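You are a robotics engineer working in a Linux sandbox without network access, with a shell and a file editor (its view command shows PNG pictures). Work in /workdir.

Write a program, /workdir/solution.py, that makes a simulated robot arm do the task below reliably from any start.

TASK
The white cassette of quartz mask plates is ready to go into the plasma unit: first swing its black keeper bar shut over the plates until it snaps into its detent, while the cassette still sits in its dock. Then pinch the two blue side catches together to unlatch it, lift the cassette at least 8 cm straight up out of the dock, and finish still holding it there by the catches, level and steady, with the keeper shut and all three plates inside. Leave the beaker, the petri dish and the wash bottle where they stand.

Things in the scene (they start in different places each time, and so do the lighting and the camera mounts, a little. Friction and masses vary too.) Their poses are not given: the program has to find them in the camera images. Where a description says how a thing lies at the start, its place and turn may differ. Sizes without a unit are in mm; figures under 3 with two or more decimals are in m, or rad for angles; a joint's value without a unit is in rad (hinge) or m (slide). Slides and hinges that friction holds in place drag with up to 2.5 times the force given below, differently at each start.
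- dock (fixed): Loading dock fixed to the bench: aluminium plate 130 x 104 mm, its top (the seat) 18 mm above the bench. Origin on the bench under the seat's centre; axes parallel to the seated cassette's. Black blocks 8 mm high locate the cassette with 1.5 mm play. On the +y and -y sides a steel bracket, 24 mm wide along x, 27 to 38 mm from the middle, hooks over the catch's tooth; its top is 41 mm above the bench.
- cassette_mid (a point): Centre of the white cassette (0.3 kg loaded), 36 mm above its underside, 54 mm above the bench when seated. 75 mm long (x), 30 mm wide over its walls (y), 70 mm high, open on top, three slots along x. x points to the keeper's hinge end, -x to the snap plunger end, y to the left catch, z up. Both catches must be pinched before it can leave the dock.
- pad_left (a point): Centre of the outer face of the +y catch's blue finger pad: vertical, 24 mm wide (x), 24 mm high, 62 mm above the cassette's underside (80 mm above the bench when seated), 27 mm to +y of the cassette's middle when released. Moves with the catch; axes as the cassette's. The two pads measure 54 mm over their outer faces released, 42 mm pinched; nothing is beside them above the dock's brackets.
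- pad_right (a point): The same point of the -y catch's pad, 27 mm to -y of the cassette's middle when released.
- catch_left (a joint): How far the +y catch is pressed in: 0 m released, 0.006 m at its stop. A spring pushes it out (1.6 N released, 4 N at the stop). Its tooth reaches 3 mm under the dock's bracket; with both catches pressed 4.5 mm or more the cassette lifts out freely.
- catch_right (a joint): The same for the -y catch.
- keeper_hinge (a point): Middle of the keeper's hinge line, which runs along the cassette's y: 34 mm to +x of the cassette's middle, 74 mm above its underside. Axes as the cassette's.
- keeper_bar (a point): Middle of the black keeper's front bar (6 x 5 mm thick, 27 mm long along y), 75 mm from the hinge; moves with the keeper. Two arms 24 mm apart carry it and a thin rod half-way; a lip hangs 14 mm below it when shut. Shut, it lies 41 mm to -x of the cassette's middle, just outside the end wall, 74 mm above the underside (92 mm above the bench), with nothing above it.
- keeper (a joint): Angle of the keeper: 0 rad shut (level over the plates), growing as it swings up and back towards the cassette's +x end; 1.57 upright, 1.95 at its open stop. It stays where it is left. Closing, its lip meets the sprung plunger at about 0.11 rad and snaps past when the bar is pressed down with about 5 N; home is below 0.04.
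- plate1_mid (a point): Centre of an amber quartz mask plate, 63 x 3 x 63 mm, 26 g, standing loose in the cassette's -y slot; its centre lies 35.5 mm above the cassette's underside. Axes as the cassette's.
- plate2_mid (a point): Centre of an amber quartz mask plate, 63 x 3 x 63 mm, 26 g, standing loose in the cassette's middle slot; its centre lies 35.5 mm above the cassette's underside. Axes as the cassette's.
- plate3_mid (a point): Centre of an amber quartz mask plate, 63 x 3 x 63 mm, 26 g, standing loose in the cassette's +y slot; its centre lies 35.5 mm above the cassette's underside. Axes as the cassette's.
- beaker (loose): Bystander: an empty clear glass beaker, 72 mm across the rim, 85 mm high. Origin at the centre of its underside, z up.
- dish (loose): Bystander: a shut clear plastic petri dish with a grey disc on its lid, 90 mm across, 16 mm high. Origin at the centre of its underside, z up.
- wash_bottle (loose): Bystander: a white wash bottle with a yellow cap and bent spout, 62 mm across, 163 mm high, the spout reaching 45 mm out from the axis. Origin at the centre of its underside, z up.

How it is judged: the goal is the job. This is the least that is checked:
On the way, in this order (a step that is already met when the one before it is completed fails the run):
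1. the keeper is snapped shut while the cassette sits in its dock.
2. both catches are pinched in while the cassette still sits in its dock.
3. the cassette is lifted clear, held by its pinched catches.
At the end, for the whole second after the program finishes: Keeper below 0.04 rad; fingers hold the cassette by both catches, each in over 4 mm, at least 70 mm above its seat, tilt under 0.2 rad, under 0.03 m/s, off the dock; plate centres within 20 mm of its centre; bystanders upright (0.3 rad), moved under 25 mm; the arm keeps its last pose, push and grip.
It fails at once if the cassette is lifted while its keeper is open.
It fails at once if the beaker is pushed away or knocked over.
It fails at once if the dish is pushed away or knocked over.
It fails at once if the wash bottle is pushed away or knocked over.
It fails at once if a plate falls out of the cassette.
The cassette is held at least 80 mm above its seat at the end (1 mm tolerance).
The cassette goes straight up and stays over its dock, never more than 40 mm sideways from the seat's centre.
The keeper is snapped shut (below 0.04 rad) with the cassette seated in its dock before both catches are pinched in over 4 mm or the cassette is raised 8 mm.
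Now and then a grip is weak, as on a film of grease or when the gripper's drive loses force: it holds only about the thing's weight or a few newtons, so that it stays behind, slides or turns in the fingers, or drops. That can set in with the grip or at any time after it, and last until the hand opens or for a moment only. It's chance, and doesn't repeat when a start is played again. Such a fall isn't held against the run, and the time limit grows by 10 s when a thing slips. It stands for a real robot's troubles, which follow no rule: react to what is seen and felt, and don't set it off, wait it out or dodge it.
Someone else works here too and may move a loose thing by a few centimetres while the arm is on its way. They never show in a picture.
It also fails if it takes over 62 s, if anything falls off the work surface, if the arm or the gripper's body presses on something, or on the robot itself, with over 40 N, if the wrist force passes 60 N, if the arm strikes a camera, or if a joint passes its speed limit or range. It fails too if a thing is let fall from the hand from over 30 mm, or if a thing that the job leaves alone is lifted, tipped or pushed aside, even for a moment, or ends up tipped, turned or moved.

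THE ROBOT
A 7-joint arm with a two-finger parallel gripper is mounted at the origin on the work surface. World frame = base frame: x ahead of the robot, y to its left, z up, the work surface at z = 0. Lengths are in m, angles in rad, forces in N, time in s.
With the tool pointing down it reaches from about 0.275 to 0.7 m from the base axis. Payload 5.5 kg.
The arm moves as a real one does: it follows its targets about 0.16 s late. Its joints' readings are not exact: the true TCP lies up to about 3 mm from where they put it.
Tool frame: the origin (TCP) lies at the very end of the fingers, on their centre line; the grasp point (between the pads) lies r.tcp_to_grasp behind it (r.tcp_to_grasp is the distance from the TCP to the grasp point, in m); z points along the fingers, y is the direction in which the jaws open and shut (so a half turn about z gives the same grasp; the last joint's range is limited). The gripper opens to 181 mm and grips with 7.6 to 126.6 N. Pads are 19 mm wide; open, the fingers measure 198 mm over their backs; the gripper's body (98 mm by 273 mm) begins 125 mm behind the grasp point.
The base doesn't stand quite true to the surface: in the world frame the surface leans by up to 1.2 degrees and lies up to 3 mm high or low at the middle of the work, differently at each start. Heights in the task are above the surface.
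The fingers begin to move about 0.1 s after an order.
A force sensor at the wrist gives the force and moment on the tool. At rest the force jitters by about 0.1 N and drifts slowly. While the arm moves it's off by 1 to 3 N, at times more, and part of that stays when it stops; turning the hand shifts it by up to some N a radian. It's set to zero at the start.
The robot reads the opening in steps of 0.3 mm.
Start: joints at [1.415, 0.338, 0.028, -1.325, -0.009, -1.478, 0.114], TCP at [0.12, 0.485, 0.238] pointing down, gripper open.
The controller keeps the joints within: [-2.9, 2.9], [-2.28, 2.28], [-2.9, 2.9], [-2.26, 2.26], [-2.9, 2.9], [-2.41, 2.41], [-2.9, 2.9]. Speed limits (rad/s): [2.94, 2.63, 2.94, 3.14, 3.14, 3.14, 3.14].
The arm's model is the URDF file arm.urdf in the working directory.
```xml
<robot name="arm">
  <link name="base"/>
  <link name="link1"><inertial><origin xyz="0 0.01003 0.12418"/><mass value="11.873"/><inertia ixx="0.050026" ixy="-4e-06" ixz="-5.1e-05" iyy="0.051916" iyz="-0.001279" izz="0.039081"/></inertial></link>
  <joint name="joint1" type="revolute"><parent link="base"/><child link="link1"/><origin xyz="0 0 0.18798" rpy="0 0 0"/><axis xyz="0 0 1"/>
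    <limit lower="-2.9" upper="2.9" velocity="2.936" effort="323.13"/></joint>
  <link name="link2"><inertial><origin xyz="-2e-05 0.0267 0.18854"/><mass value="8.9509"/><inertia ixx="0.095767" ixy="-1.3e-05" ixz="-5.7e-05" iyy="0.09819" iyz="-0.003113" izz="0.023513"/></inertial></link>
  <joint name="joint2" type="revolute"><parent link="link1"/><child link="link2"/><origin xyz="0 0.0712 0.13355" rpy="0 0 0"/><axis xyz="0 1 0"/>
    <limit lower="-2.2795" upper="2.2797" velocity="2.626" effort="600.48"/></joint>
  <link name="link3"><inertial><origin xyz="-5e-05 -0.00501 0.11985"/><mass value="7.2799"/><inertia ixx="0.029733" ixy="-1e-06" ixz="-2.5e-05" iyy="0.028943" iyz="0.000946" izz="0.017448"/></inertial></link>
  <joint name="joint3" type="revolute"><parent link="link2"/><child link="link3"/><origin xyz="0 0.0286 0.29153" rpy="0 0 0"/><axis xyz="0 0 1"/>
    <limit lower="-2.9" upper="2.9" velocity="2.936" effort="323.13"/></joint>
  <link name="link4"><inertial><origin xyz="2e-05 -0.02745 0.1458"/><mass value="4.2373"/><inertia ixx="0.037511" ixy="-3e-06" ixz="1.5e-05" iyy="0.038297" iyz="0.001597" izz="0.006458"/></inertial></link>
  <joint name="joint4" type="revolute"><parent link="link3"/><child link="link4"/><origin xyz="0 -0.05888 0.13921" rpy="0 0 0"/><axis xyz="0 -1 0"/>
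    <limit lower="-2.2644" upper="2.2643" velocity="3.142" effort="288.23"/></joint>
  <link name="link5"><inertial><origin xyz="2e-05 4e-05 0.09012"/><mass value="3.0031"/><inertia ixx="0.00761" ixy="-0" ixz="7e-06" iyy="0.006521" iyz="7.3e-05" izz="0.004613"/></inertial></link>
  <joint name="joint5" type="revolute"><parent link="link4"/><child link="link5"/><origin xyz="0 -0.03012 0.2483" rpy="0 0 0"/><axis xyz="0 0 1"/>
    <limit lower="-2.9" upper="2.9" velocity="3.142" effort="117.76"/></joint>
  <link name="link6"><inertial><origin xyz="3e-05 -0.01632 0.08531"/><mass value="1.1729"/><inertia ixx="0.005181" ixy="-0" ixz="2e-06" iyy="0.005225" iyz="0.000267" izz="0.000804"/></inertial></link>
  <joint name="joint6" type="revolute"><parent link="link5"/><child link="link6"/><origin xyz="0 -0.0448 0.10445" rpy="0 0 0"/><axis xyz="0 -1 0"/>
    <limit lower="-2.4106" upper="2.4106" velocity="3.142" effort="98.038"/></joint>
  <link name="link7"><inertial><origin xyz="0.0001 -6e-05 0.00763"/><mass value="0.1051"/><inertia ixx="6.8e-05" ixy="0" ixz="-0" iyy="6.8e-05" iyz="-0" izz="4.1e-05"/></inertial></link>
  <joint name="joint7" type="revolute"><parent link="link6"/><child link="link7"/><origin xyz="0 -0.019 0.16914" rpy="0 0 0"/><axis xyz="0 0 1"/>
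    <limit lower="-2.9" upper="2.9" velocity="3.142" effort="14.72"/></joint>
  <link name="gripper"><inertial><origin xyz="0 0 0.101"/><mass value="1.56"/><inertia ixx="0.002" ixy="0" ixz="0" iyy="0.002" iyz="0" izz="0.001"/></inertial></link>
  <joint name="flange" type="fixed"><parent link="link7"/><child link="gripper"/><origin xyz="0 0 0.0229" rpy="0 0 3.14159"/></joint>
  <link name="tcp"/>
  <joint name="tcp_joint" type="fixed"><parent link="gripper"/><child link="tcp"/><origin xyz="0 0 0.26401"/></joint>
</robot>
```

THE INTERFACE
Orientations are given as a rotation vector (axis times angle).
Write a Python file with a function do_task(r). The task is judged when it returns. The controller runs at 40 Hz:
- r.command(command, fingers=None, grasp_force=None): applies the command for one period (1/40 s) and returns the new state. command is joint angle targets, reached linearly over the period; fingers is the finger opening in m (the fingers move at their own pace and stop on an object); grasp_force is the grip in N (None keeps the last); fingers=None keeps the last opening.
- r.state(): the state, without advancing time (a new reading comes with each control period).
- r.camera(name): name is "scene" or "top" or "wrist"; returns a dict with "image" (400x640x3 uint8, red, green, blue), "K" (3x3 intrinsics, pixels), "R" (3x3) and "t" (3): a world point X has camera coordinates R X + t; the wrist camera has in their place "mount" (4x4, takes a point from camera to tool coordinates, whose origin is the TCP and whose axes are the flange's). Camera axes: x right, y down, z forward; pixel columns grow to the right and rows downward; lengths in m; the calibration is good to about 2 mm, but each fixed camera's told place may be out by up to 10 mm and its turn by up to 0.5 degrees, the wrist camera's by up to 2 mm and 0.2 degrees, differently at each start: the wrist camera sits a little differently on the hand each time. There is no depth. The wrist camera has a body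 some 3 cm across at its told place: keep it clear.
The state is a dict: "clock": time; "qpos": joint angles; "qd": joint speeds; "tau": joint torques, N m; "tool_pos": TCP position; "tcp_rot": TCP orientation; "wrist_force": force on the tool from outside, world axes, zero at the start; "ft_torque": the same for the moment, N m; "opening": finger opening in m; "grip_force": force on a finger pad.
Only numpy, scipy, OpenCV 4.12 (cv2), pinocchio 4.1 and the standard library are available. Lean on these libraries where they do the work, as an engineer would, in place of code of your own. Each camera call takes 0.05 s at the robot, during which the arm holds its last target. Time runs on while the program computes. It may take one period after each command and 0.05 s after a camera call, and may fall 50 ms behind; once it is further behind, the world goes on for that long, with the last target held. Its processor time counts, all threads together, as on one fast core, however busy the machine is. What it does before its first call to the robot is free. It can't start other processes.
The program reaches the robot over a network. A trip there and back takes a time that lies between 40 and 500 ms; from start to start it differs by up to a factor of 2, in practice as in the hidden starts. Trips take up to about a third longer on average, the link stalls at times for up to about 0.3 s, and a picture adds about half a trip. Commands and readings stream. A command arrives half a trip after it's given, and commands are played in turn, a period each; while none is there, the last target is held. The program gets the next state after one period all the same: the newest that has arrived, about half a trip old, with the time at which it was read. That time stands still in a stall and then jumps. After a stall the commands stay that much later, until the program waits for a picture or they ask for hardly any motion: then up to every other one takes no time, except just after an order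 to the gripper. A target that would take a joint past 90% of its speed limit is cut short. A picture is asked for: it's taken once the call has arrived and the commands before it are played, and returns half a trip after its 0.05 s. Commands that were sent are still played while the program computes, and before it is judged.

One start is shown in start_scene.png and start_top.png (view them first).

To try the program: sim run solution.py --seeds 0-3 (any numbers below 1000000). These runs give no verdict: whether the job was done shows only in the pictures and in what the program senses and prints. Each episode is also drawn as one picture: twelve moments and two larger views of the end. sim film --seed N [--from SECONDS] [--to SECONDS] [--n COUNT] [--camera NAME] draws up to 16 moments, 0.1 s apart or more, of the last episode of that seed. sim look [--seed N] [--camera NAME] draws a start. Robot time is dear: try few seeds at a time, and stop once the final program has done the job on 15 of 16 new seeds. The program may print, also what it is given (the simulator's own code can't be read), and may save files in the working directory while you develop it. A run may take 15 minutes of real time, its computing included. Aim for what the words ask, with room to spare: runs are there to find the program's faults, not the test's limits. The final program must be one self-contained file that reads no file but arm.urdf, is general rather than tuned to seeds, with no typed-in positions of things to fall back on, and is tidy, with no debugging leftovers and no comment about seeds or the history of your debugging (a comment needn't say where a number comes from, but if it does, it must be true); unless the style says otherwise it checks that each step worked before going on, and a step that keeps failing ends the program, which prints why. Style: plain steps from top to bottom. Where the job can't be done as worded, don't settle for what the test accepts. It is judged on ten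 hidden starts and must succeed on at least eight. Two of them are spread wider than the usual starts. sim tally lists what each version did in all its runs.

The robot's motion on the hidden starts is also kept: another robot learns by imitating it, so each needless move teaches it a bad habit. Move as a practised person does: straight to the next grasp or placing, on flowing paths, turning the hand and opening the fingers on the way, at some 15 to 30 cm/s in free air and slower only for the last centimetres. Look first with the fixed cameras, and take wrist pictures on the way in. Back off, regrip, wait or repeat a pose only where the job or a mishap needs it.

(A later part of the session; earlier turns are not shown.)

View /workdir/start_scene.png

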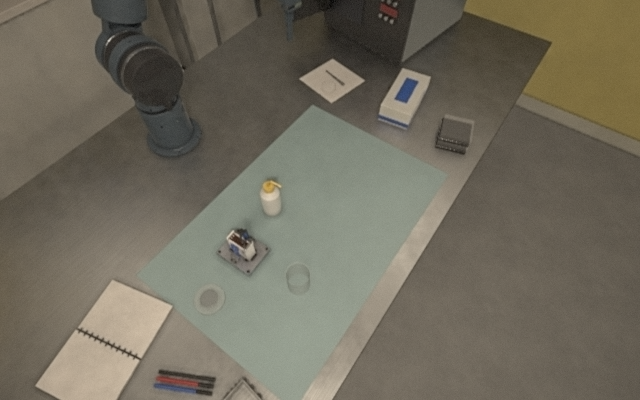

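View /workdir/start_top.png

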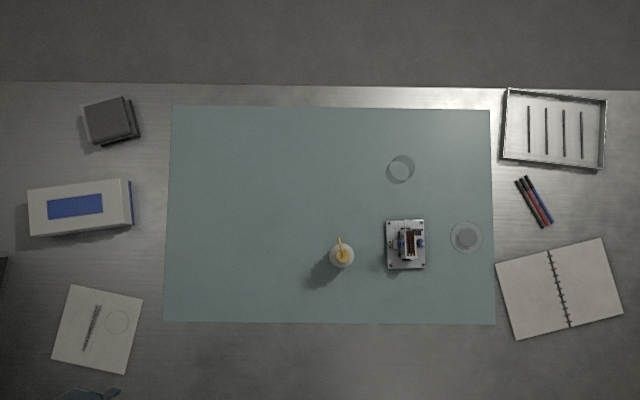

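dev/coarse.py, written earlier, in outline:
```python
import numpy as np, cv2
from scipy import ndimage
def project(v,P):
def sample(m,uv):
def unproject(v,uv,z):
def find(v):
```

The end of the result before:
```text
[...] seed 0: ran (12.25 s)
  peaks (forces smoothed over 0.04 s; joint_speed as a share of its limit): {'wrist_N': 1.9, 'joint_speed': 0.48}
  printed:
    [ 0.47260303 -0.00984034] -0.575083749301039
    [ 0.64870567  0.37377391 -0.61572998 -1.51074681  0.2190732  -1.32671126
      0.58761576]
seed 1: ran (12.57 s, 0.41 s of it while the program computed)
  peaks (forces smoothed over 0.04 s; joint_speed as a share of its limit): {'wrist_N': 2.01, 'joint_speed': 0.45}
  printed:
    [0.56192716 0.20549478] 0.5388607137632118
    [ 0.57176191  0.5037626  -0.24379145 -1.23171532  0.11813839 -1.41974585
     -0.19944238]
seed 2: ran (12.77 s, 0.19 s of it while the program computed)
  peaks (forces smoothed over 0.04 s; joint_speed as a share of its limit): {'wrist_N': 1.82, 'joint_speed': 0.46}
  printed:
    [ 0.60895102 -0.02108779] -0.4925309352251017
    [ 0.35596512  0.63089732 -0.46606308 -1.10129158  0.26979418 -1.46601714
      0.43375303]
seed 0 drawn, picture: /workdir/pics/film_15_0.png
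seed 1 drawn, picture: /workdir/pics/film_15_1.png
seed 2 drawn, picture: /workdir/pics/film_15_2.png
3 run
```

```bash
cd /workdir; cat > dev/m2.py <<'E'
import pickle,glob,cv2,numpy as np
D=[pickle.load(open(f,'rb')) for f in sorted(glob.glob('data/p1_*'))]
m=np.vstack([np.hstack([d['pics'][k]['image'] for d in D]) for k in range(5)])
cv2.imwrite('pics/w.png',m[...,::-1])
E
python dev/m2.py
```

View /workdir/pics/w.png

View /workdir/pics/film_15_1.png

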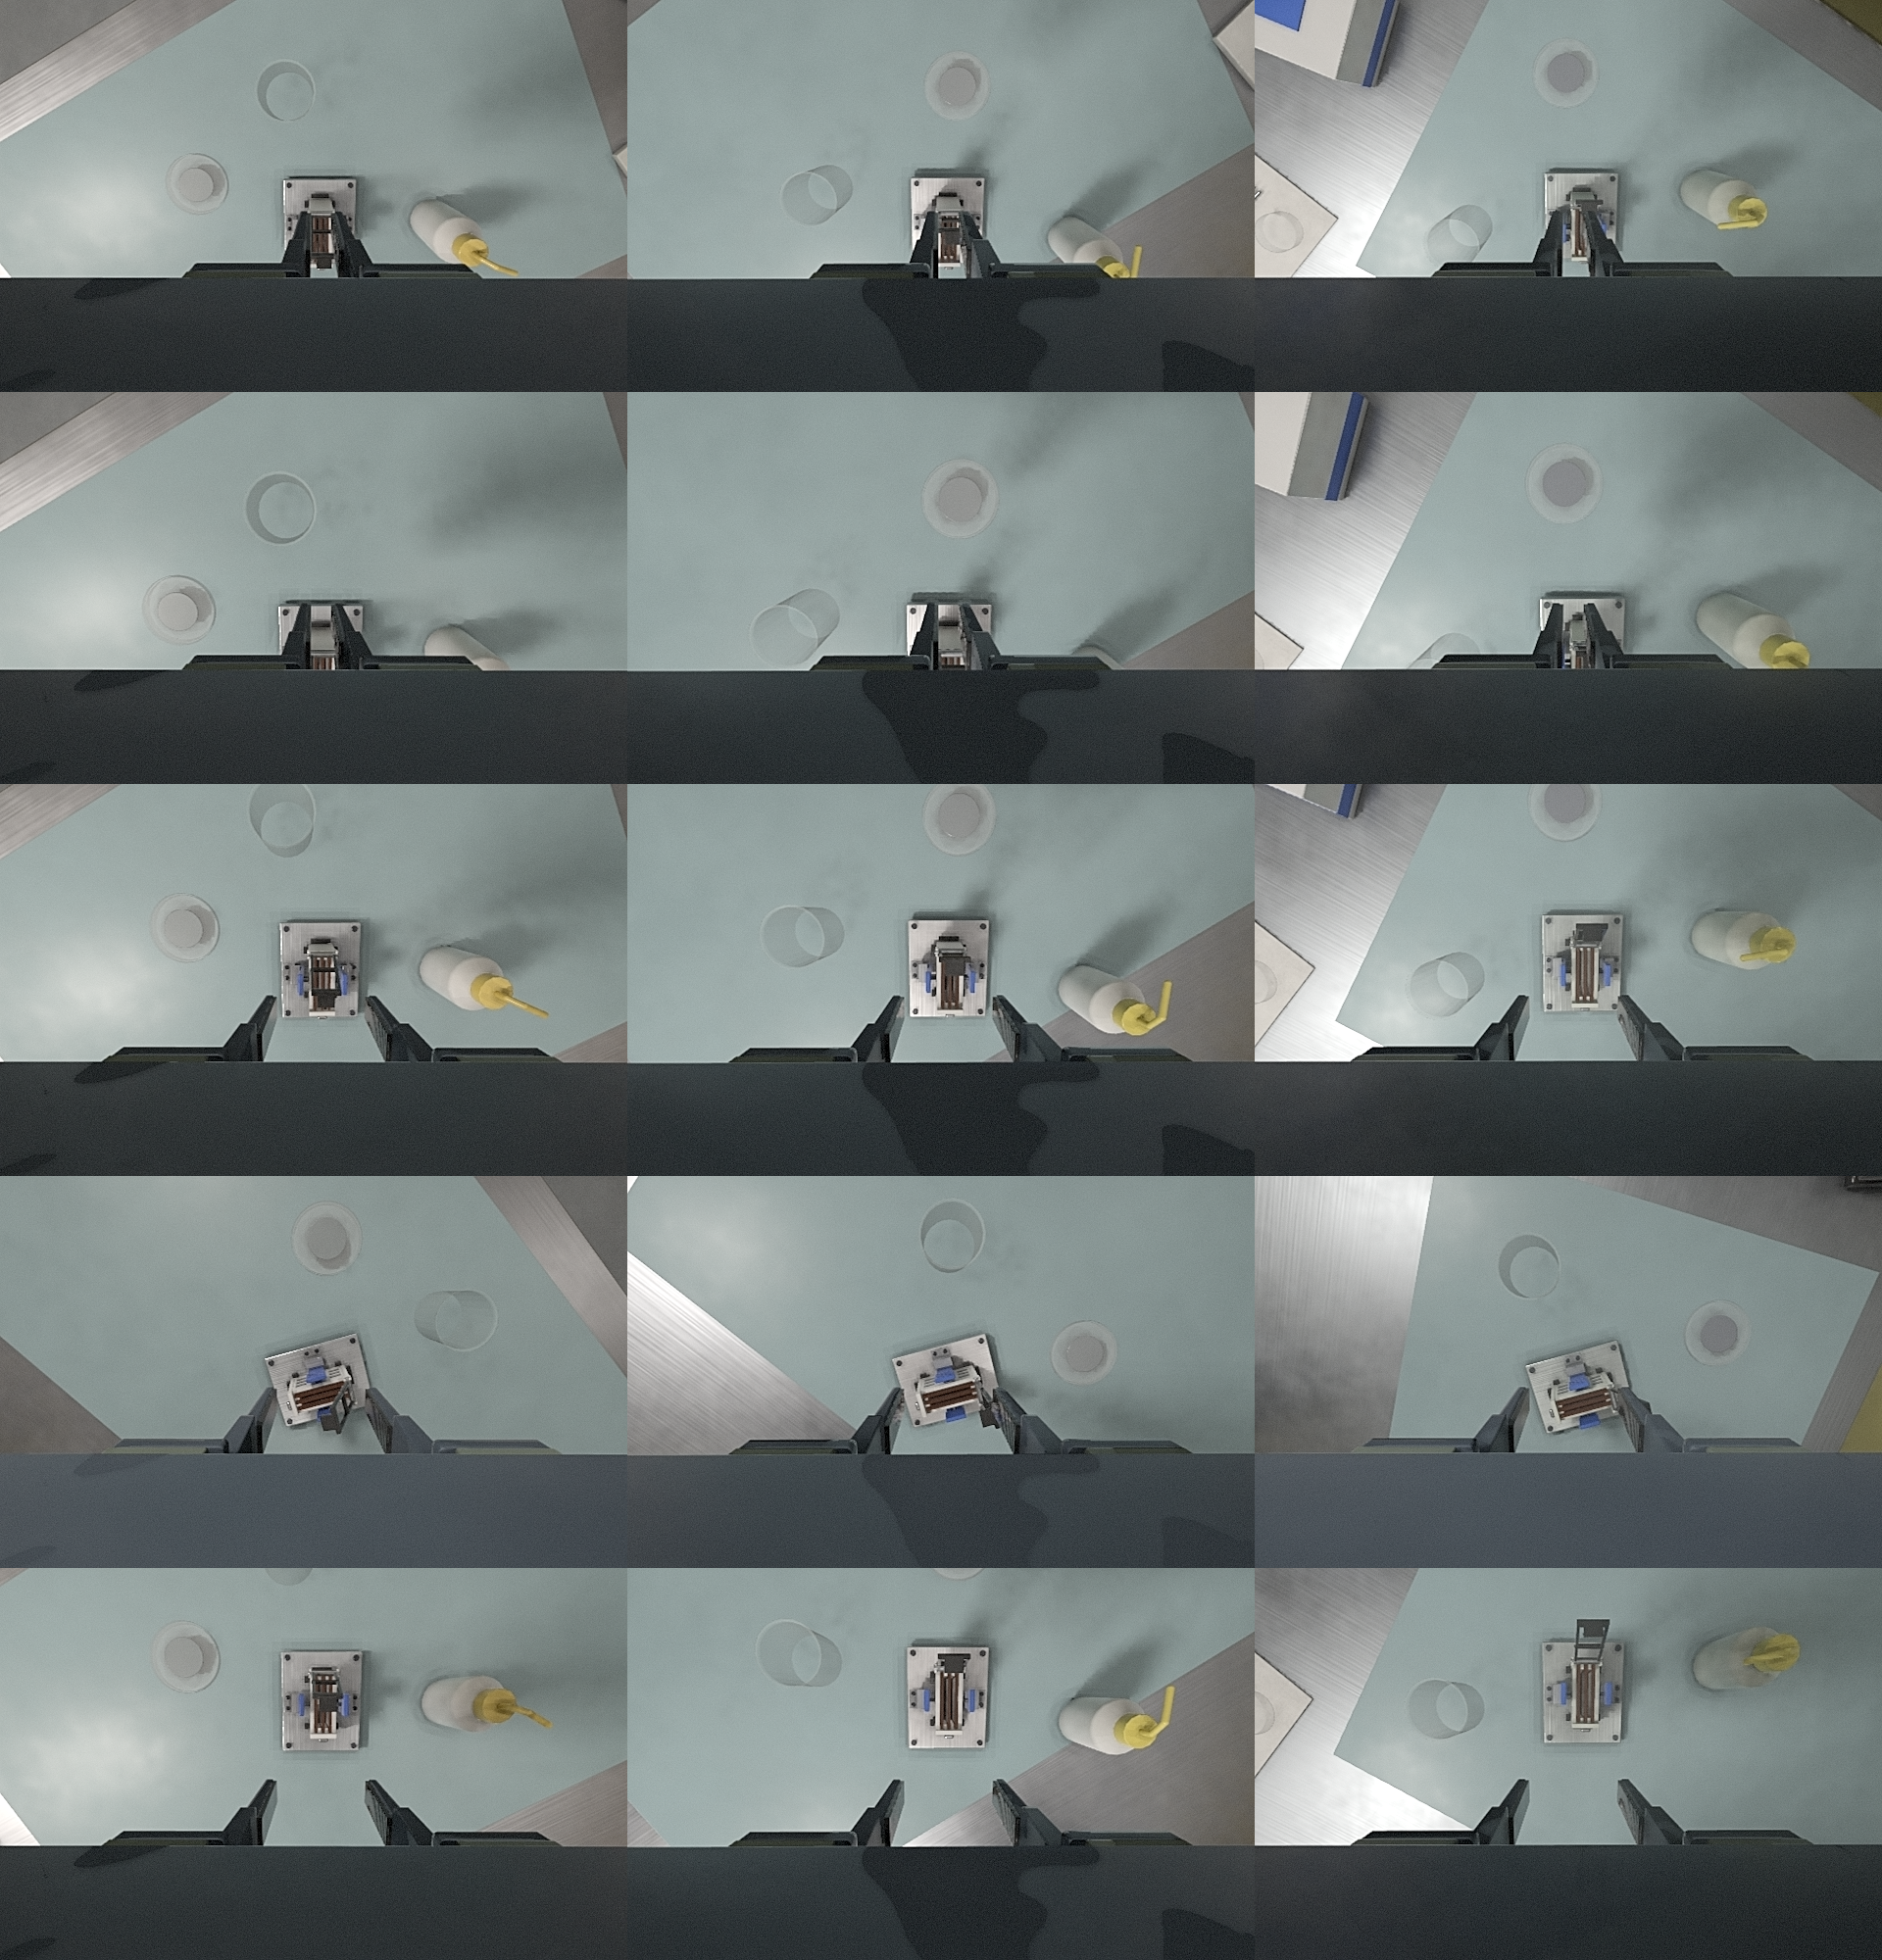

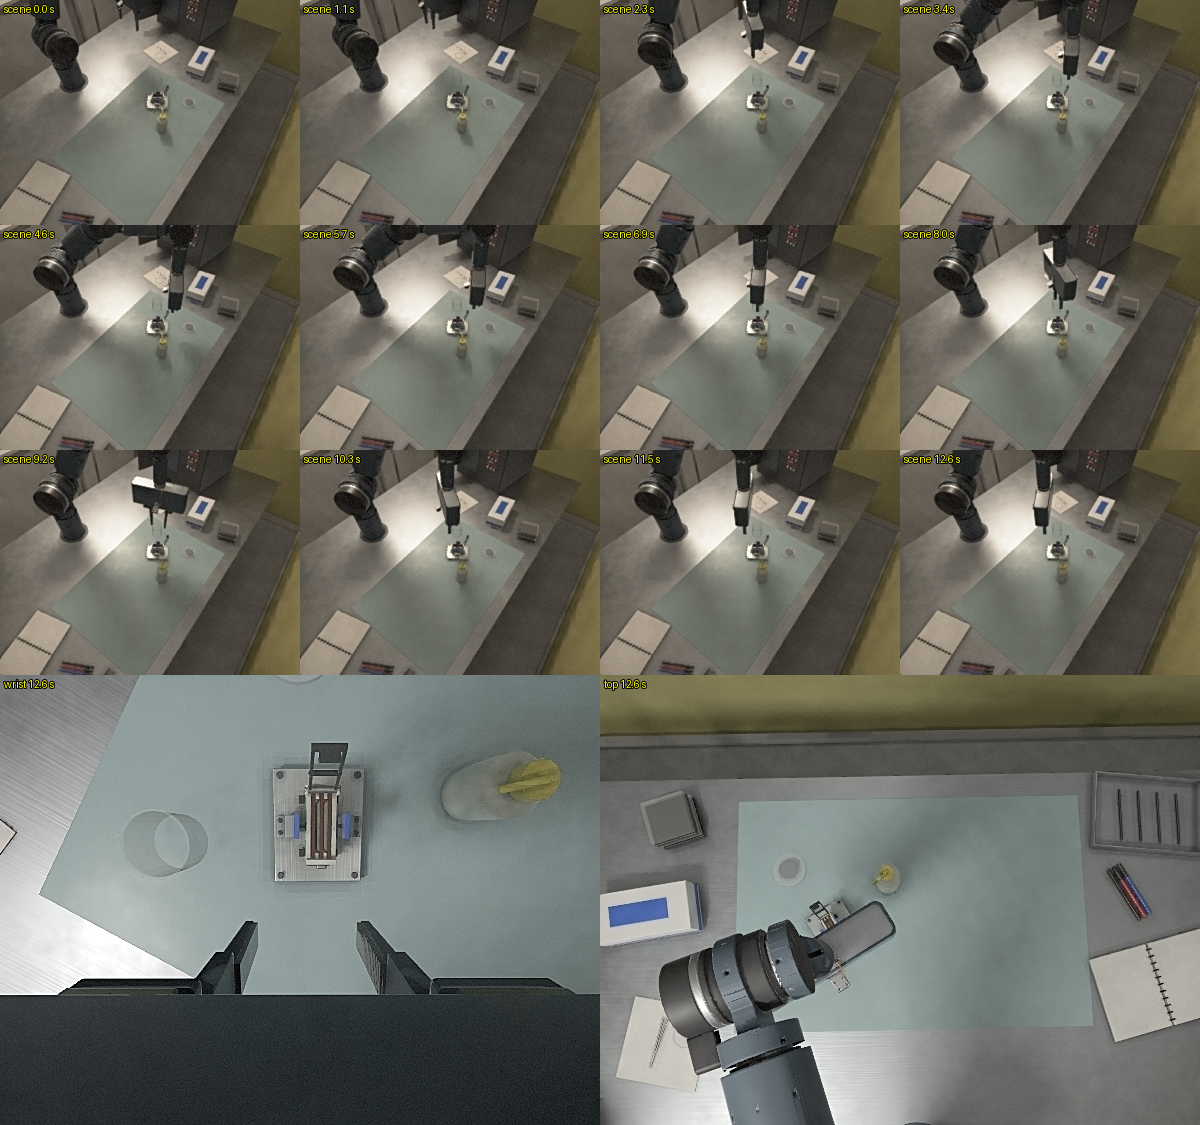

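```bash
cd /workdir; cat > dev/m3.py <<'E'
import pickle,glob,cv2,numpy as np,sys
sys.path.insert(0,'dev')
from coarse import *
from scipy.spatial.transform import Rotation as Rot
from scipy.optimize import least_squares
D=[pickle.load(open(f,'rb')) for f in sorted(glob.glob('data/p1_*'))]
def view(w):
    T=np.eye(4);T[:3,:3]=Rot.from_rotvec(w['s']['tcp_rot']).as_matrix();T[:3,3]=w['s']['tool_pos']
    C=np.linalg.inv(T@w['mount']); return dict(image=w['image'],K=w['K'],R=C[:3,:3],t=C[:3,3])
def spot(im,uv,rad=9):
    g=np.log(im.astype(np.float32).mean(2)+10)
    d=cv2.GaussianBlur(g,(0,0),4)-cv2.GaussianBlur(g,(0,0),1.8)
    x,y=np.round(uv).astype(int); w=d[y-rad:y+rad+1,x-rad:x+rad+1]; j,i=np.unravel_index(w.argmax(),w.shape); x+=i-rad;y+=j-rad
    f=lambda a,b,c:0.5*(a-c)/(a-2*b+c)
    return np.array([x+f(*d[y,x-1:x+2]),y+f(*d[y-1:y+2,x])])
if __name__=='__main__':
  rows=[]
  for d in D:
    c,yaw=d['coarse']; R=Rot.from_euler('z',yaw).as_matrix(); row=[]
    for k in (2,3,4):
        v=view(d['pics'][k]); x,y=project(v,np.r_[c,0.05]).round().astype(int)
        row.append(cv2.resize(v['image'][y-72:y+56,x-64:x+64],None,fx=5,fy=5,interpolation=cv2.INTER_CUBIC))
        uv=np.array([spot(v['image'],u,6) for u in project(v,SCREWS@R.T+np.r_[c,0])])
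        P=unproject(v,uv,SEAT)
        print(k,((P-np.r_[c,0])@R*1000)[:,:2].round(1).tolist())
    rows.append(np.hstack(row))
  cv2.imwrite('pics/z.png',np.vstack(rows)[...,::-1])
  d=D[0]
  for x,s in d['log'][::8]: print(round(s['clock'],2),x[:3].round(4),((s['tool_pos']-x[:3])*1000).round(1),s['wrist_force'].round(2),round(s['opening'],4))
E
python dev/m3.py
```

View /workdir/pics/z.png

```text
2 [[49.1, 39.4], [49.5, -48.2], [-64.3, 39.2], [-64.2, -48.3]]
3 [[50.9, 38.5], [52.1, -41.4], [-63.0, 38.5], [-62.5, -48.6]]
4 [[49.3, 38.5], [49.1, -49.0], [-64.7, 38.5], [-64.7, -48.8]]
2 [[52.6, 39.3], [52.4, -49.0], [-61.8, 39.2], [-62.4, -48.9]]
3 [[53.1, 37.4], [52.3, -47.8], [-61.5, 37.8], [-61.6, -50.7]]
4 [[53.8, 39.8], [53.2, -48.4], [-61.0, 40.0], [-61.4, -48.2]]
2 [[50.6, 41.4], [52.7, -42.8], [-45.7, 41.7], [-48.3, -2.7]]
3 [[42.0, 39.7], [61.7, -50.0], [-47.4, 38.6], [-48.5, -41.9]]
4 [[48.3, 40.8], [61.5, -35.2], [-35.8, 40.3], [-64.3, -39.2]]
0.43 [0.1201 0.4851 0.238 ] [-0. -0.  0.] [-0.01 -0.03 -0.1 ] 0.1809
0.62 [0.1226 0.4826 0.238 ] [-2.5  2.4  0.1] [ 0.03 -0.03 -0.09] 0.1772
0.83 [0.135  0.4704 0.2376] [-14.3  15.1   1.8] [-0.87  0.33  0.46] 0.1359
1.03 [0.162  0.4438 0.2367] [-29.4  29.7   1.5] [-0.4   0.2   0.34] 0.0921
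1.23 [0.2046 0.4017 0.2352] [-46.5  46.5   1.9] [-1.33  0.17  0.3 ] 0.0486
1.43 [0.2613 0.3458 0.2333] [-62.5  62.7   2.7] [-0.33 -0.08 -1.07] 0.0173
1.63 [0.3281 0.2798 0.2311] [-75.1  75.6   3.7] [-0.3  -0.22 -0.56] 0.0161
1.83 [0.4    0.2089 0.2287] [-84.3  80.4   4.7] [ 0.24 -0.52 -1.05] 0.0161
2.02 [0.4712 0.1386 0.2264] [-88.8  86.2   4.4] [-0.48  1.22 -0.22] 0.0161
2.23 [0.5359 0.0748 0.2242] [-80.6  78.1   4.8] [-0.56  0.63 -0.51] 0.0161
2.43 [0.5894 0.022  0.2224] [-68.1  63.4   4.8] [-0.52 -0.01 -0.23] 0.0161
2.63 [ 0.6282 -0.0163  0.2211] [-51.5  42.    5.3] [ 0.29 -1.69  0.14] 0.0161
2.83 [ 0.6513 -0.0391  0.2204] [-32.9  23.3   4.3] [-0.57 -0.41 -1.1 ] 0.0161
3.02 [ 0.6606 -0.0483  0.22  ] [-16.5   8.7   2.9] [ 0.43 -1.3  -0.26] 0.0161
3.23 [ 0.6618 -0.0495  0.22  ] [-4.5 -1.4  1.9] [ 0.17 -1.52 -0.13] 0.0161
3.42 [ 0.6618 -0.0495  0.22  ] [-1.  -1.4  1.6] [0.29 0.04 0.01] 0.0161
3.8 [ 0.6622 -0.0497  0.2189] [-0.5  0.1  1.5] [-0.18 -0.41  0.5 ] 0.0161
4.0 [ 0.667  -0.0523  0.2062] [-5.4  2.8 13.4] [-0.09 -0.19  0.64] 0.0161
4.21 [ 0.6763 -0.0572  0.1817] [-7.7  6.1 30.1] [-0.55  0.6   1.47] 0.0161
4.38 [ 0.6848 -0.0618  0.1592] [-10.9   5.4  31.6] [-0.66 -0.31  0.16] 0.0161
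4.6 [ 0.6882 -0.0636  0.1503] [-5.7  1.2 13.6] [ 0.13 -0.52 -0.36] 0.0161
4.73 [ 0.6883 -0.0636  0.15  ] [-2.3  0.1  3.8] [ 0.54 -0.37 -0.15] 0.0161
5.2 [ 0.6883 -0.0636  0.15  ] [ 0.1 -0.1  0.3] [-0.11 -0.15 -0.09] 0.0161
5.4 [ 0.6883 -0.0636  0.1638] [  0.1  -0.  -13.4] [-0.18 -0.29  0.07] 0.0161
5.59 [ 0.6883 -0.0636  0.1924] [ -2.6   2.1 -34.7] [-1.32  0.31 -0.96] 0.0161
5.8 [ 0.6882 -0.0636  0.2   ] [  0.1   2.7 -15. ] [-0.2  -0.24  0.71] 0.0161
5.99 [ 0.682  -0.0603  0.1992] [ 6.7 -1.6 -2.4] [-0.32 -0.22  0.39] 0.0167
6.2 [ 0.6596 -0.0483  0.1964] [ 24.9 -13.9  -2.1] [ 1.25 -0.22 -0.41] 0.0556
6.41 [ 0.6308 -0.0328  0.1928] [ 33.8 -20.4  -0.8] [-0.   -0.7  -0.29] 0.0699
6.61 [ 0.6122 -0.0228  0.1904] [ 24.9 -15.    1. ] [-0.76 -0.34 -0.8 ] 0.0699
6.81 [ 0.609  -0.0211  0.19  ] [ 6.9 -4.9 -0.1] [-0.01  0.22  0.48] 0.0699
7.0 [ 0.609  -0.0211  0.19  ] [ 0.9 -1.  -1. ] [-0.38 -0.2   0.09] 0.0699
7.38 [ 0.609  -0.021   0.1901] [ 0.  -0.5 -0.4] [-0.5  -0.07  0.05] 0.0699
7.58 [ 0.61   -0.0192  0.1907] [-0.9 -2.  -0.6] [-0.38 -0.24  0.17] 0.0699
7.78 [ 0.6123 -0.0149  0.1924] [-2.5 -4.6 -1.2] [-1.13 -0.58 -0.4 ] 0.0699
7.99 [ 0.6156 -0.0087  0.1947] [-3.3 -5.1 -3.1] [-0.83 -0.04  0.26] 0.0699
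8.19 [ 0.619  -0.0023  0.1971] [-4.8 -5.7 -4.7] [ 0.28 -0.71  0.21] 0.0699
8.38 [0.6217 0.0026 0.199 ] [-6.  -4.3 -5.6] [ 0.2  -0.29 -0.18] 0.0699
8.57 [0.6229 0.005  0.1999] [-4.2 -1.2 -4.4] [ 0.13 -0.74 -0.78] 0.0699
8.78 [0.6231 0.0053 0.2   ] [-2.7  1.9 -3.4] [ 0.18 -0.6  -0.35] 0.0699
8.98 [0.6231 0.0053 0.2   ] [-1.6  1.6 -1.9] [ 0.14 -0.21 -0.  ] 0.0699
9.38 [0.6228 0.0054 0.2   ] [ 0.2 -0.  -0.3] [-0.13 -0.4  -0.1 ] 0.0699
9.57 [0.6177 0.0058 0.2   ] [ 5.3 -0.5 -0.1] [-0.05 -0.47 -0.14] 0.0699
9.78 [0.6053 0.0069 0.2   ] [15.9 -2.7  2.5] [-0.2  -0.34 -0.21] 0.0699
9.98 [0.5876 0.0085 0.2   ] [27.1 -3.6  2.1] [ 0.43 -0.35  0.19] 0.0699
10.17 [0.5692 0.0101 0.2   ] [32.2 -4.2  2. ] [ 0.48 -0.75  0.12] 0.0699
10.38 [0.5551 0.0113 0.2   ] [27.4 -3.7  2.4] [-0.74 -0.72  0.19] 0.0699
10.58 [0.5483 0.0119 0.2   ] [16.6 -2.8  2.6] [ 0.11 -0.3  -0.12] 0.0699
10.78 [0.5473 0.012  0.2   ] [ 6.4 -2.   2.7] [-0.62 -0.39 -0.1 ] 0.0699
10.97 [0.5473 0.012  0.2   ] [ 2.4 -1.2  2.3] [ 0.06 -0.31  0.31] 0.0699
```

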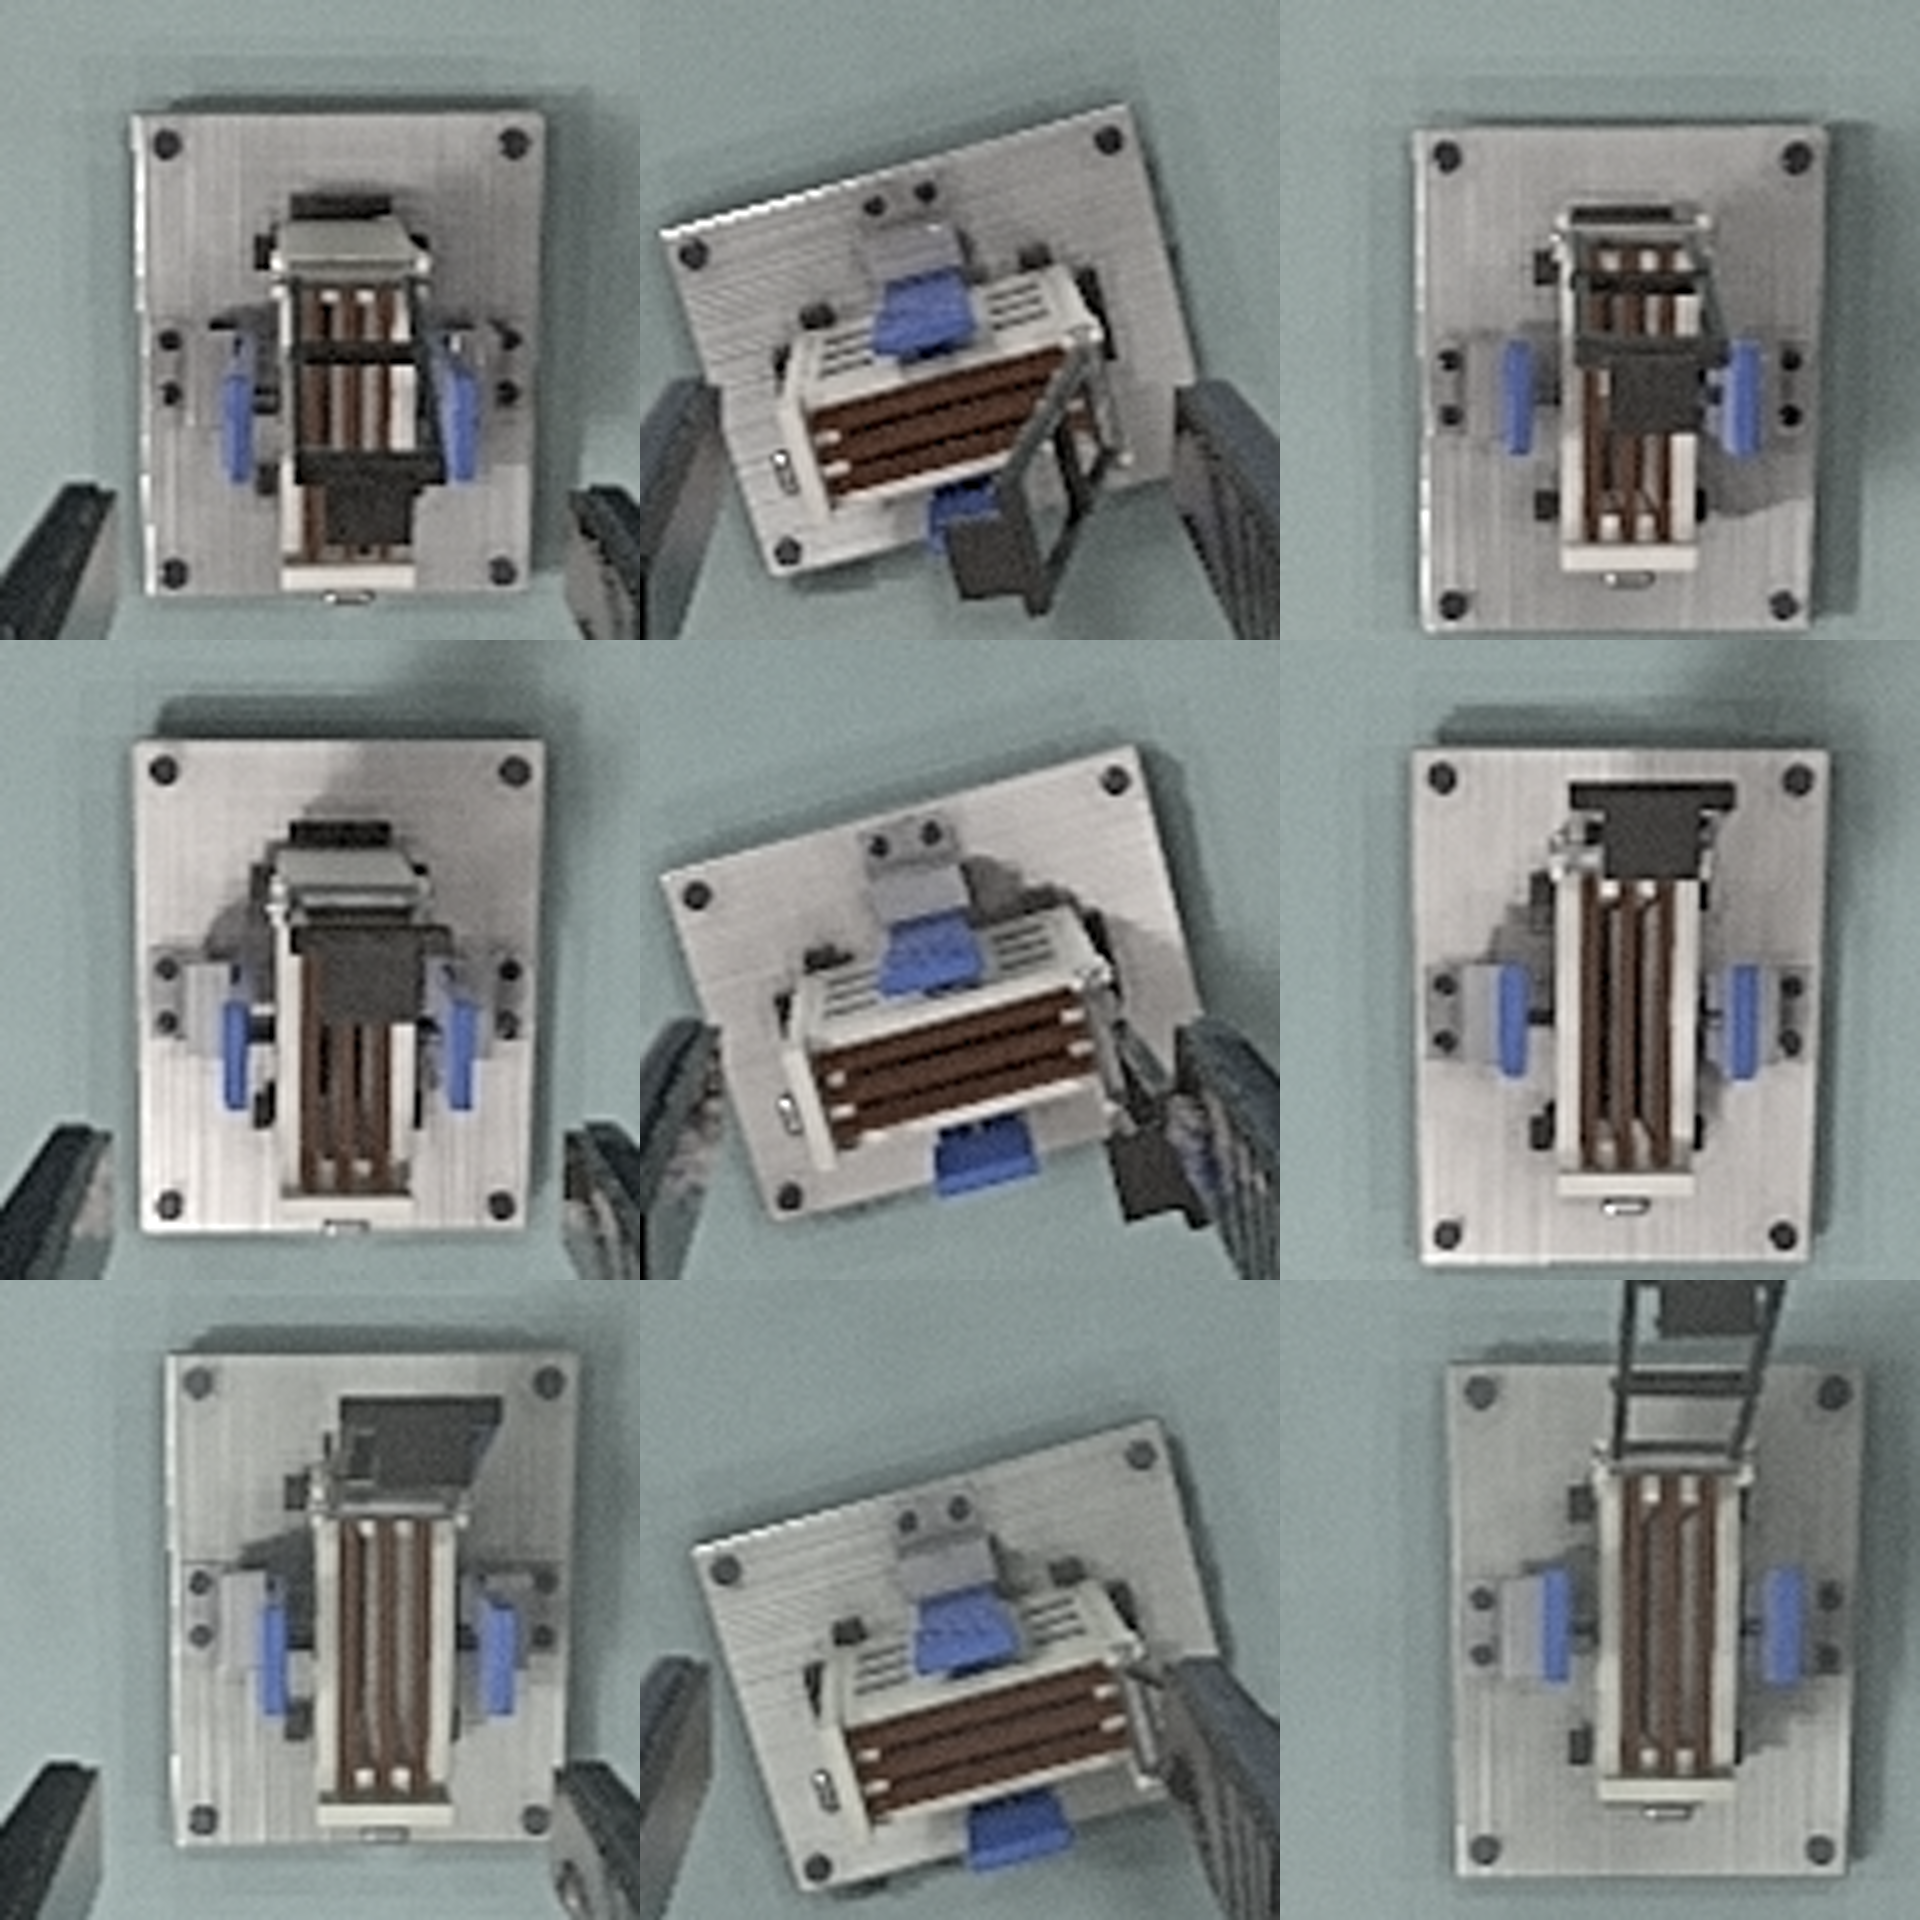

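```bash
cd /workdir; cat > dev/vis.py <<'E'
import cv2
import numpy as np
from scipy import ndimage, optimize
from scipy.spatial.transform import Rotation
cv2.setNumThreads(1)
MM = 0.001
SCREWS = MM * np.array([[57, 44, 18.5], [57, -44, 18.5], [-57, -44, 18.5], [-57, 44, 18.5]])
PAD_TOPS = MM * np.array([[0, 24.5, 92], [0, -24.5, 92]])
HINGE = MM * np.array([34, 0, 92])
class Failed(Exception): pass

def grid(*axes):
    return MM * np.stack(np.meshgrid(*axes), -1).reshape(-1, 3)

def place(pose, points):
    """World positions of points given in a level frame (x, y, z, yaw); broadcasts over poses."""
    x, y, z, yaw = np.moveaxis(np.asarray(pose), -1, 0)[..., None]
    px, py, pz = np.moveaxis(np.asarray(points), -1, 0)
    c, s = np.cos(yaw), np.sin(yaw)
    return np.stack([x + c * px - s * py, y + s * px + c * py, z + pz + 0 * c], -1)

class View:
    def __init__(self, image, K, R, t):
        self.rgb, self.K, self.R, self.t = image.astype(np.float32), K, R, t
        self.eye = -R.T @ t
        red, green, blue = cv2.split(self.rgb)
        self.grey = np.log((red + green + blue) / 3 + 10)
        self.blue = cv2.GaussianBlur((blue - np.maximum(red, green)) / (blue + 20), (0, 0), 1)
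        self.amber = cv2.GaussianBlur((red - blue) / (red + 20), (0, 0), 1)
    def pixels(self, points):
        p = (points @ self.R.T + self.t) @ self.K.T
        return p[..., :2] / p[..., 2:]
    def on_plane(self, pixels, z):
        rays = np.c_[pixels, np.ones(len(pixels))] @ np.linalg.inv(self.K).T @ self.R
        return self.eye + rays * (z - self.eye[2]) / rays[:, 2:]
    def sample(self, layer, points):
        uv = self.pixels(points)
        return ndimage.map_coordinates(layer, [uv[..., 1], uv[..., 0]], order=1, mode="nearest")

def find_dock(view, near=None):
    seat = SCREWS[0, 2]
    size = max(0.8, 0.0024 * view.K[0, 0] / (view.eye[2] - seat))
    dark = cv2.GaussianBlur(view.grey, (0, 0), 2.5 * size) - cv2.GaussianBlur(view.grey, (0, 0), size)
    v, u = np.nonzero((dark == cv2.dilate(dark, np.ones((5, 5))))[1:-1, 1:-1] & (dark[1:-1, 1:-1] > 0.07))
    v, u = v + 1, u + 1
    def peak(a, b, c): return 0.5 * (a - c) / (a - 2 * b + c - 1e-9)
    spots = np.c_[u + peak(dark[v, u - 1], dark[v, u], dark[v, u + 1]), v + peak(dark[v - 1, u], dark[v, u], dark[v + 1, u])]
    xy = view.on_plane(spots, seat)[:, :2]
    if near is not None:
        keep = np.linalg.norm(xy - near[:2], axis=1) < 0.12
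        spots, xy = spots[keep], xy[keep]
    diagonal = SCREWS[0] - SCREWS[2]
    d = xy[:, None] - xy
    i, j = np.nonzero(np.triu(abs(np.linalg.norm(d, axis=2) - np.linalg.norm(diagonal)) < 0.007))
    poses = np.c_[(xy[i] + xy[j]) / 2, np.zeros(len(i)), np.arctan2(d[i, j, 1], d[i, j, 0]) - np.arctan2(diagonal[1], diagonal[0])]
    wide = np.ones((3, 3))
    screws = view.sample(cv2.dilate(dark, wide), place(poses, SCREWS)).min(1)
    pads = view.sample(cv2.dilate(view.blue, wide), place(poses, PAD_TOPS - [0, 0, .006])).min(1)
    plates = view.sample(view.amber, place(poses, grid(np.linspace(-25, 25, 6), [-7,0,7], [84]))).mean(1)
    score = np.clip(screws / 0.3, 0, 1) * np.clip(pads / 0.12, 0, 1) * np.clip(plates / 0.1, 0.2, 1)
    k=np.argsort(-score)
    pose = poses[score.argmax()]
    seen = spots[np.linalg.norm(view.pixels(place(pose, SCREWS))[:, None] - spots, axis=2).argmin(1)]
    def misfit(p):
        return np.r_[(view.pixels(place(p, SCREWS)) - seen).ravel(), p[2] / (0.03 if near is not None else 0.003)]
    fit = optimize.least_squares(misfit, pose, method='lm')
    return fit.x, (score[k[:2]].round(2), screws[k[0]].round(2), pads[k[0]].round(2), plates[k[0]].round(2), abs(fit.fun).max().round(2))

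KEEPER = np.vstack([grid([75], np.linspace(-12, 12, 9), [-1,1]), grid([75], np.linspace(-6, 6, 4), [-5,-8, -11]),
                    grid(np.linspace(15, 70, 8), [-12, 12], [0]), grid([37.5], np.linspace(-9, 9, 5), [0])])
def keeper_points(angle, pts=KEEPER):
    c, s = np.cos(angle)[:, None], np.sin(angle)[:, None]
    along, y, up = pts.T
    return HINGE + np.stack([-c * along + s * up, y + 0 * c, s * along + c * up], -1)
def keeper_scores(view, dock, angles):
    black = view.grey + 2*np.clip(abs(view.amber),0,1)
    return np.array([view.sample(black, place(dock + [0, 0, 0, turn], keeper_points(angles))).mean(1) for turn in (0, np.pi)])
E
cat > dev/t1.py <<'E'
import sys;sys.path.insert(0,'dev')
from vis import *
import pickle,glob,time
np.set_printoptions(precision=4,suppress=True,linewidth=200)
def wv(w):
    T=np.eye(4);T[:3,:3]=Rotation.from_rotvec(w['s']['tcp_rot']).as_matrix();T[:3,3]=w['s']['tool_pos']
    C=np.linalg.inv(T@w['mount']); return View(w['image'],w['K'],C[:3,:3],C[:3,3])
A=np.arange(0,2.0,.025)
def rep(v,near=None):
    t=time.process_time();p,info=find_dock(v,near);p[3]=(p[3]+np.pi/2)%np.pi-np.pi/2
    s=keeper_scores(v,p,A); print(p,*info,'| keeper',A[s.argmin(1)],s.min(1).round(2),np.median(s).round(2),round(time.process_time()-t,3));return p
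for f in sorted(glob.glob('data/p0_*')):
    d=pickle.load(open(f,'rb'));rep(View(**d['top']))
for f in sorted(glob.glob('data/p1_*')):
    d=pickle.load(open(f,'rb'));print();p=rep(View(**d['top']))
    for k in(2,3,4): rep(wv(d['pics'][k]),p)
E
python dev/t1.py
```

```text
[ 0.5623  0.2051 -0.0001  0.5368] [0.76 0.07] 0.23 0.15 0.16 0.2 | keeper [1.9  1.85] [4.34 4.65] 4.79 0.327
[ 0.6082 -0.0218  0.0001 -0.4914] [1.   0.05] 0.31 0.18 0.13 0.18 | keeper [1.375 0.725] [4.2  4.34] 4.6 0.049
[ 0.4723 -0.0092  0.     -0.5848] [1.   0.37] 0.31 0.16 0.17 0.05 | keeper [1.625 0.025] [4.33 4.49] 4.73 0.046
[ 0.5377  0.0228 -0.0001  0.0974] [1.   0.25] 0.32 0.14 0.17 0.19 | keeper [1.625 0.075] [4.28 4.48] 4.64 0.406
[ 0.6853  0.0273 -0.0002 -0.5105] [0.94 0.3 ] 0.28 0.16 0.12 0.33 | keeper [1.325 0.85 ] [4.48 4.58] 4.84 0.026
[ 0.5224  0.0468  0.     -0.1489] [0.7  0.15] 0.24 0.12 0.09 0.13 | keeper [1.475 0.   ] [4.43 4.43] 4.75 0.028
[ 0.5709  0.0707 -0.0002 -0.2626] [0.78 0.19] 0.27 0.16 0.09 0.36 | keeper [1.15 0.8 ] [4.17 4.28] 4.54 0.037
[ 0.4372  0.0348 -0.0001 -0.3272] [1.   0.34] 0.34 0.16 0.13 0.21 | keeper [1.475 0.   ] [4.33 4.34] 4.65 0.032
[0.4248 0.0979 0.     0.3434] [1.   0.31] 0.32 0.14 0.14 0.1 | keeper [1.3   0.025] [4.29 4.44] 4.62 0.036
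[ 0.6743 -0.0541 -0.0001 -0.4239] [0.79 0.21] 0.24 0.13 0.1 0.23 | keeper [1.675 1.525] [4.35 4.62] 4.74 0.023
[ 0.5826  0.015  -0.      0.3287] [1.   0.19] 0.3 0.14 0.15 0.21 | keeper [1.175 1.15 ] [4.29 4.46] 4.68 0.028
[ 0.5886 -0.0684 -0.0001 -0.5615] [0.89 0.22] 0.27 0.16 0.15 0.22 | keeper [1.3   0.825] [4.49 4.64] 4.89 0.05

[ 0.6082 -0.0218  0.0001 -0.4914] [1.   0.05] 0.31 0.18 0.13 0.18 | keeper [1.375 0.725] [4.2  4.34] 4.6 0.047
[ 0.5999 -0.0214 -0.0023 -0.491 ] [1.   0.02] 0.39 0.27 0.18 0.08 | keeper [1.275 0.65 ] [4.2  4.29] 4.91 0.016
[ 0.6035 -0.0227  0.008  -0.4872] [0.16 0.01] 0.06 0.1 0.31 2.76 | keeper [1.225 0.75 ] [4.23 4.28] 4.82 0.017
[ 0.5996 -0.022  -0.0019 -0.4935] [1. 0.] 0.4 0.28 0.19 0.13 | keeper [1.25  0.325] [4.38 4.56] 4.9 0.014

[ 0.4723 -0.0092  0.     -0.5848] [1.   0.37] 0.31 0.16 0.17 0.05 | keeper [1.625 0.025] [4.33 4.49] 4.73 0.036
[ 0.4662 -0.0114  0.0012 -0.577 ] [1.   0.12] 0.39 0.27 0.17 0.24 | keeper [1.675 0.45 ] [4.32 4.62] 5.01 0.016
[ 0.4655 -0.0126 -0.0017 -0.5707] [1.   0.14] 0.37 0.31 0.32 1.09 | keeper [1.625 0.35 ] [4.29 4.53] 5.09 0.017
[ 0.4672 -0.0113  0.0014 -0.5784] [1.   0.25] 0.44 0.29 0.24 0.21 | keeper [1.625 0.4  ] [4.42 4.69] 4.9 0.012

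[ 0.5623  0.2051 -0.0001  0.5368] [0.76 0.07] 0.23 0.15 0.16 0.2 | keeper [1.9  1.85] [4.34 4.65] 4.79 0.036
[ 0.5707  0.1946 -0.0007  0.5401] [0.79 0.  ] 0.24 0.26 0.19 0.29 | keeper [1.925 0.   ] [4.42 4.72] 5.03 0.011
[ 0.5704  0.187  -0.01    0.5089] [0.18 0.04] 0.06 0.29 0.25 3.7 | keeper [1.8  0.05] [4.55 4.67] 5.07 0.01
[ 0.5713  0.1945 -0.001   0.5398] [0.89 0.14] 0.27 0.26 0.18 0.23 | keeper [1.925 0.425] [4.33 4.77] 4.88 0.01
```

```bash
cd /workdir; cat >> dev/vis.py <<'E'

PARTS = np.array([grid(*box) for box in (
    ([72, 78], [-13.5, 13.5], [-2.5, 2.5]), ([74, 77], [-8, 8], [-15, 0]), ([36, 39], [-12, 12], [-1.5, 1.5]),
    ([3, 75], [10.5, 13.5], [-1.5, 1.5]), ([3, 75], [-13.5, -10.5], [-1.5, 1.5]))])
def keeper_scores(view, dock, angles):
    corners = keeper_points(angles, PARTS.reshape(-1, 3))
    uv = np.array([view.pixels(place(dock + [0, 0, 0, turn], corners)) for turn in (0, np.pi)])
    low, high = np.floor(uv.min((0, 1, 2))).astype(int), np.ceil(uv.max((0, 1, 2))).astype(int) + 1
    shade = (view.grey + 1.5 * abs(view.amber) + 2*np.clip(view.blue,0,1))[low[1]:high[1], low[0]:high[0]]
    darkest, usual = np.percentile(shade, [3, 60])
    black = np.clip(1.5 - 2.5 * (shade - darkest) / (usual - darkest), -1, 1)
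    Z=3
    black = cv2.resize(black, None, fx=Z, fy=Z)
    out = []
    for parts in np.round((uv - low + 0.5) * Z - 0.5).astype(np.int32).reshape(-1, len(PARTS), 8, 2):
        mask = np.zeros(black.shape, np.uint8)
        for part in parts:
            cv2.fillConvexPoly(mask, cv2.convexHull(part), 1)
        out.append(cv2.mean(black, mask)[0]*cv2.countNonZero(mask)**.5/Z)
    return -np.reshape(out,(2,-1))
E
python dev/t1.py | cut -d'|' -f2
```

```text
 keeper [1.875 1.45 ] [-2.99  2.98] 4.3 0.155
 keeper [1.35 1.5 ] [-4.6 -1.4] 2.68 0.054
 keeper [1.625 1.375] [-5.45 -2.42] 2.71 0.077
 keeper [1.6 1.4] [-4.42 -1.34] 2.57 0.141
 keeper [1.325 1.025] [-6.48 -3.45] 0.73 0.034
 keeper [1.475 1.35 ] [-5.27 -1.07] 2.82 0.036
 keeper [1.125 0.8  ] [-6.08 -2.61] 0.41 0.038
 keeper [1.475 1.325] [-4.82 -1.52] 3.46 0.035
 keeper [1.325 0.875] [-5.24 -1.79] 0.27 0.039
 keeper [1.675 1.5  ] [-4.85 -2.92] 2.9 0.036
 keeper [1.225 1.175] [-6.21 -2.45] 2.18 0.034
 keeper [1.2   1.525] [-5.58 -0.98] 3.77 0.055

 keeper [1.35 1.5 ] [-4.6 -1.4] 2.68 0.039
 keeper [1.275 1.125] [-13.07  -4.32] 8.56 0.026
 keeper [1.225 0.95 ] [-7.1   1.03] 9.85 0.039
 keeper [1.275 1.1  ] [-16.54  -5.55] 5.14 0.028

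 keeper [1.625 1.375] [-5.45 -2.42] 2.71 0.035
 keeper [1.65 0.6 ] [-10.42   1.5 ] 10.67 0.028
 keeper [1.675 0.4  ] [-6.44  5.66] 15.49 0.039
 keeper [1.625 1.25 ] [-9.5  5.2] 9.24 0.029

 keeper [1.875 1.45 ] [-2.99  2.98] 4.3 0.05
 keeper [1.9   0.275] [-19.74   3.49] 6.78 0.028
 keeper [1.825 0.025] [-10.61   1.35] 10.39 0.036
 keeper [1.9   1.225] [-19.9    2.54] 4.16 0.029
```

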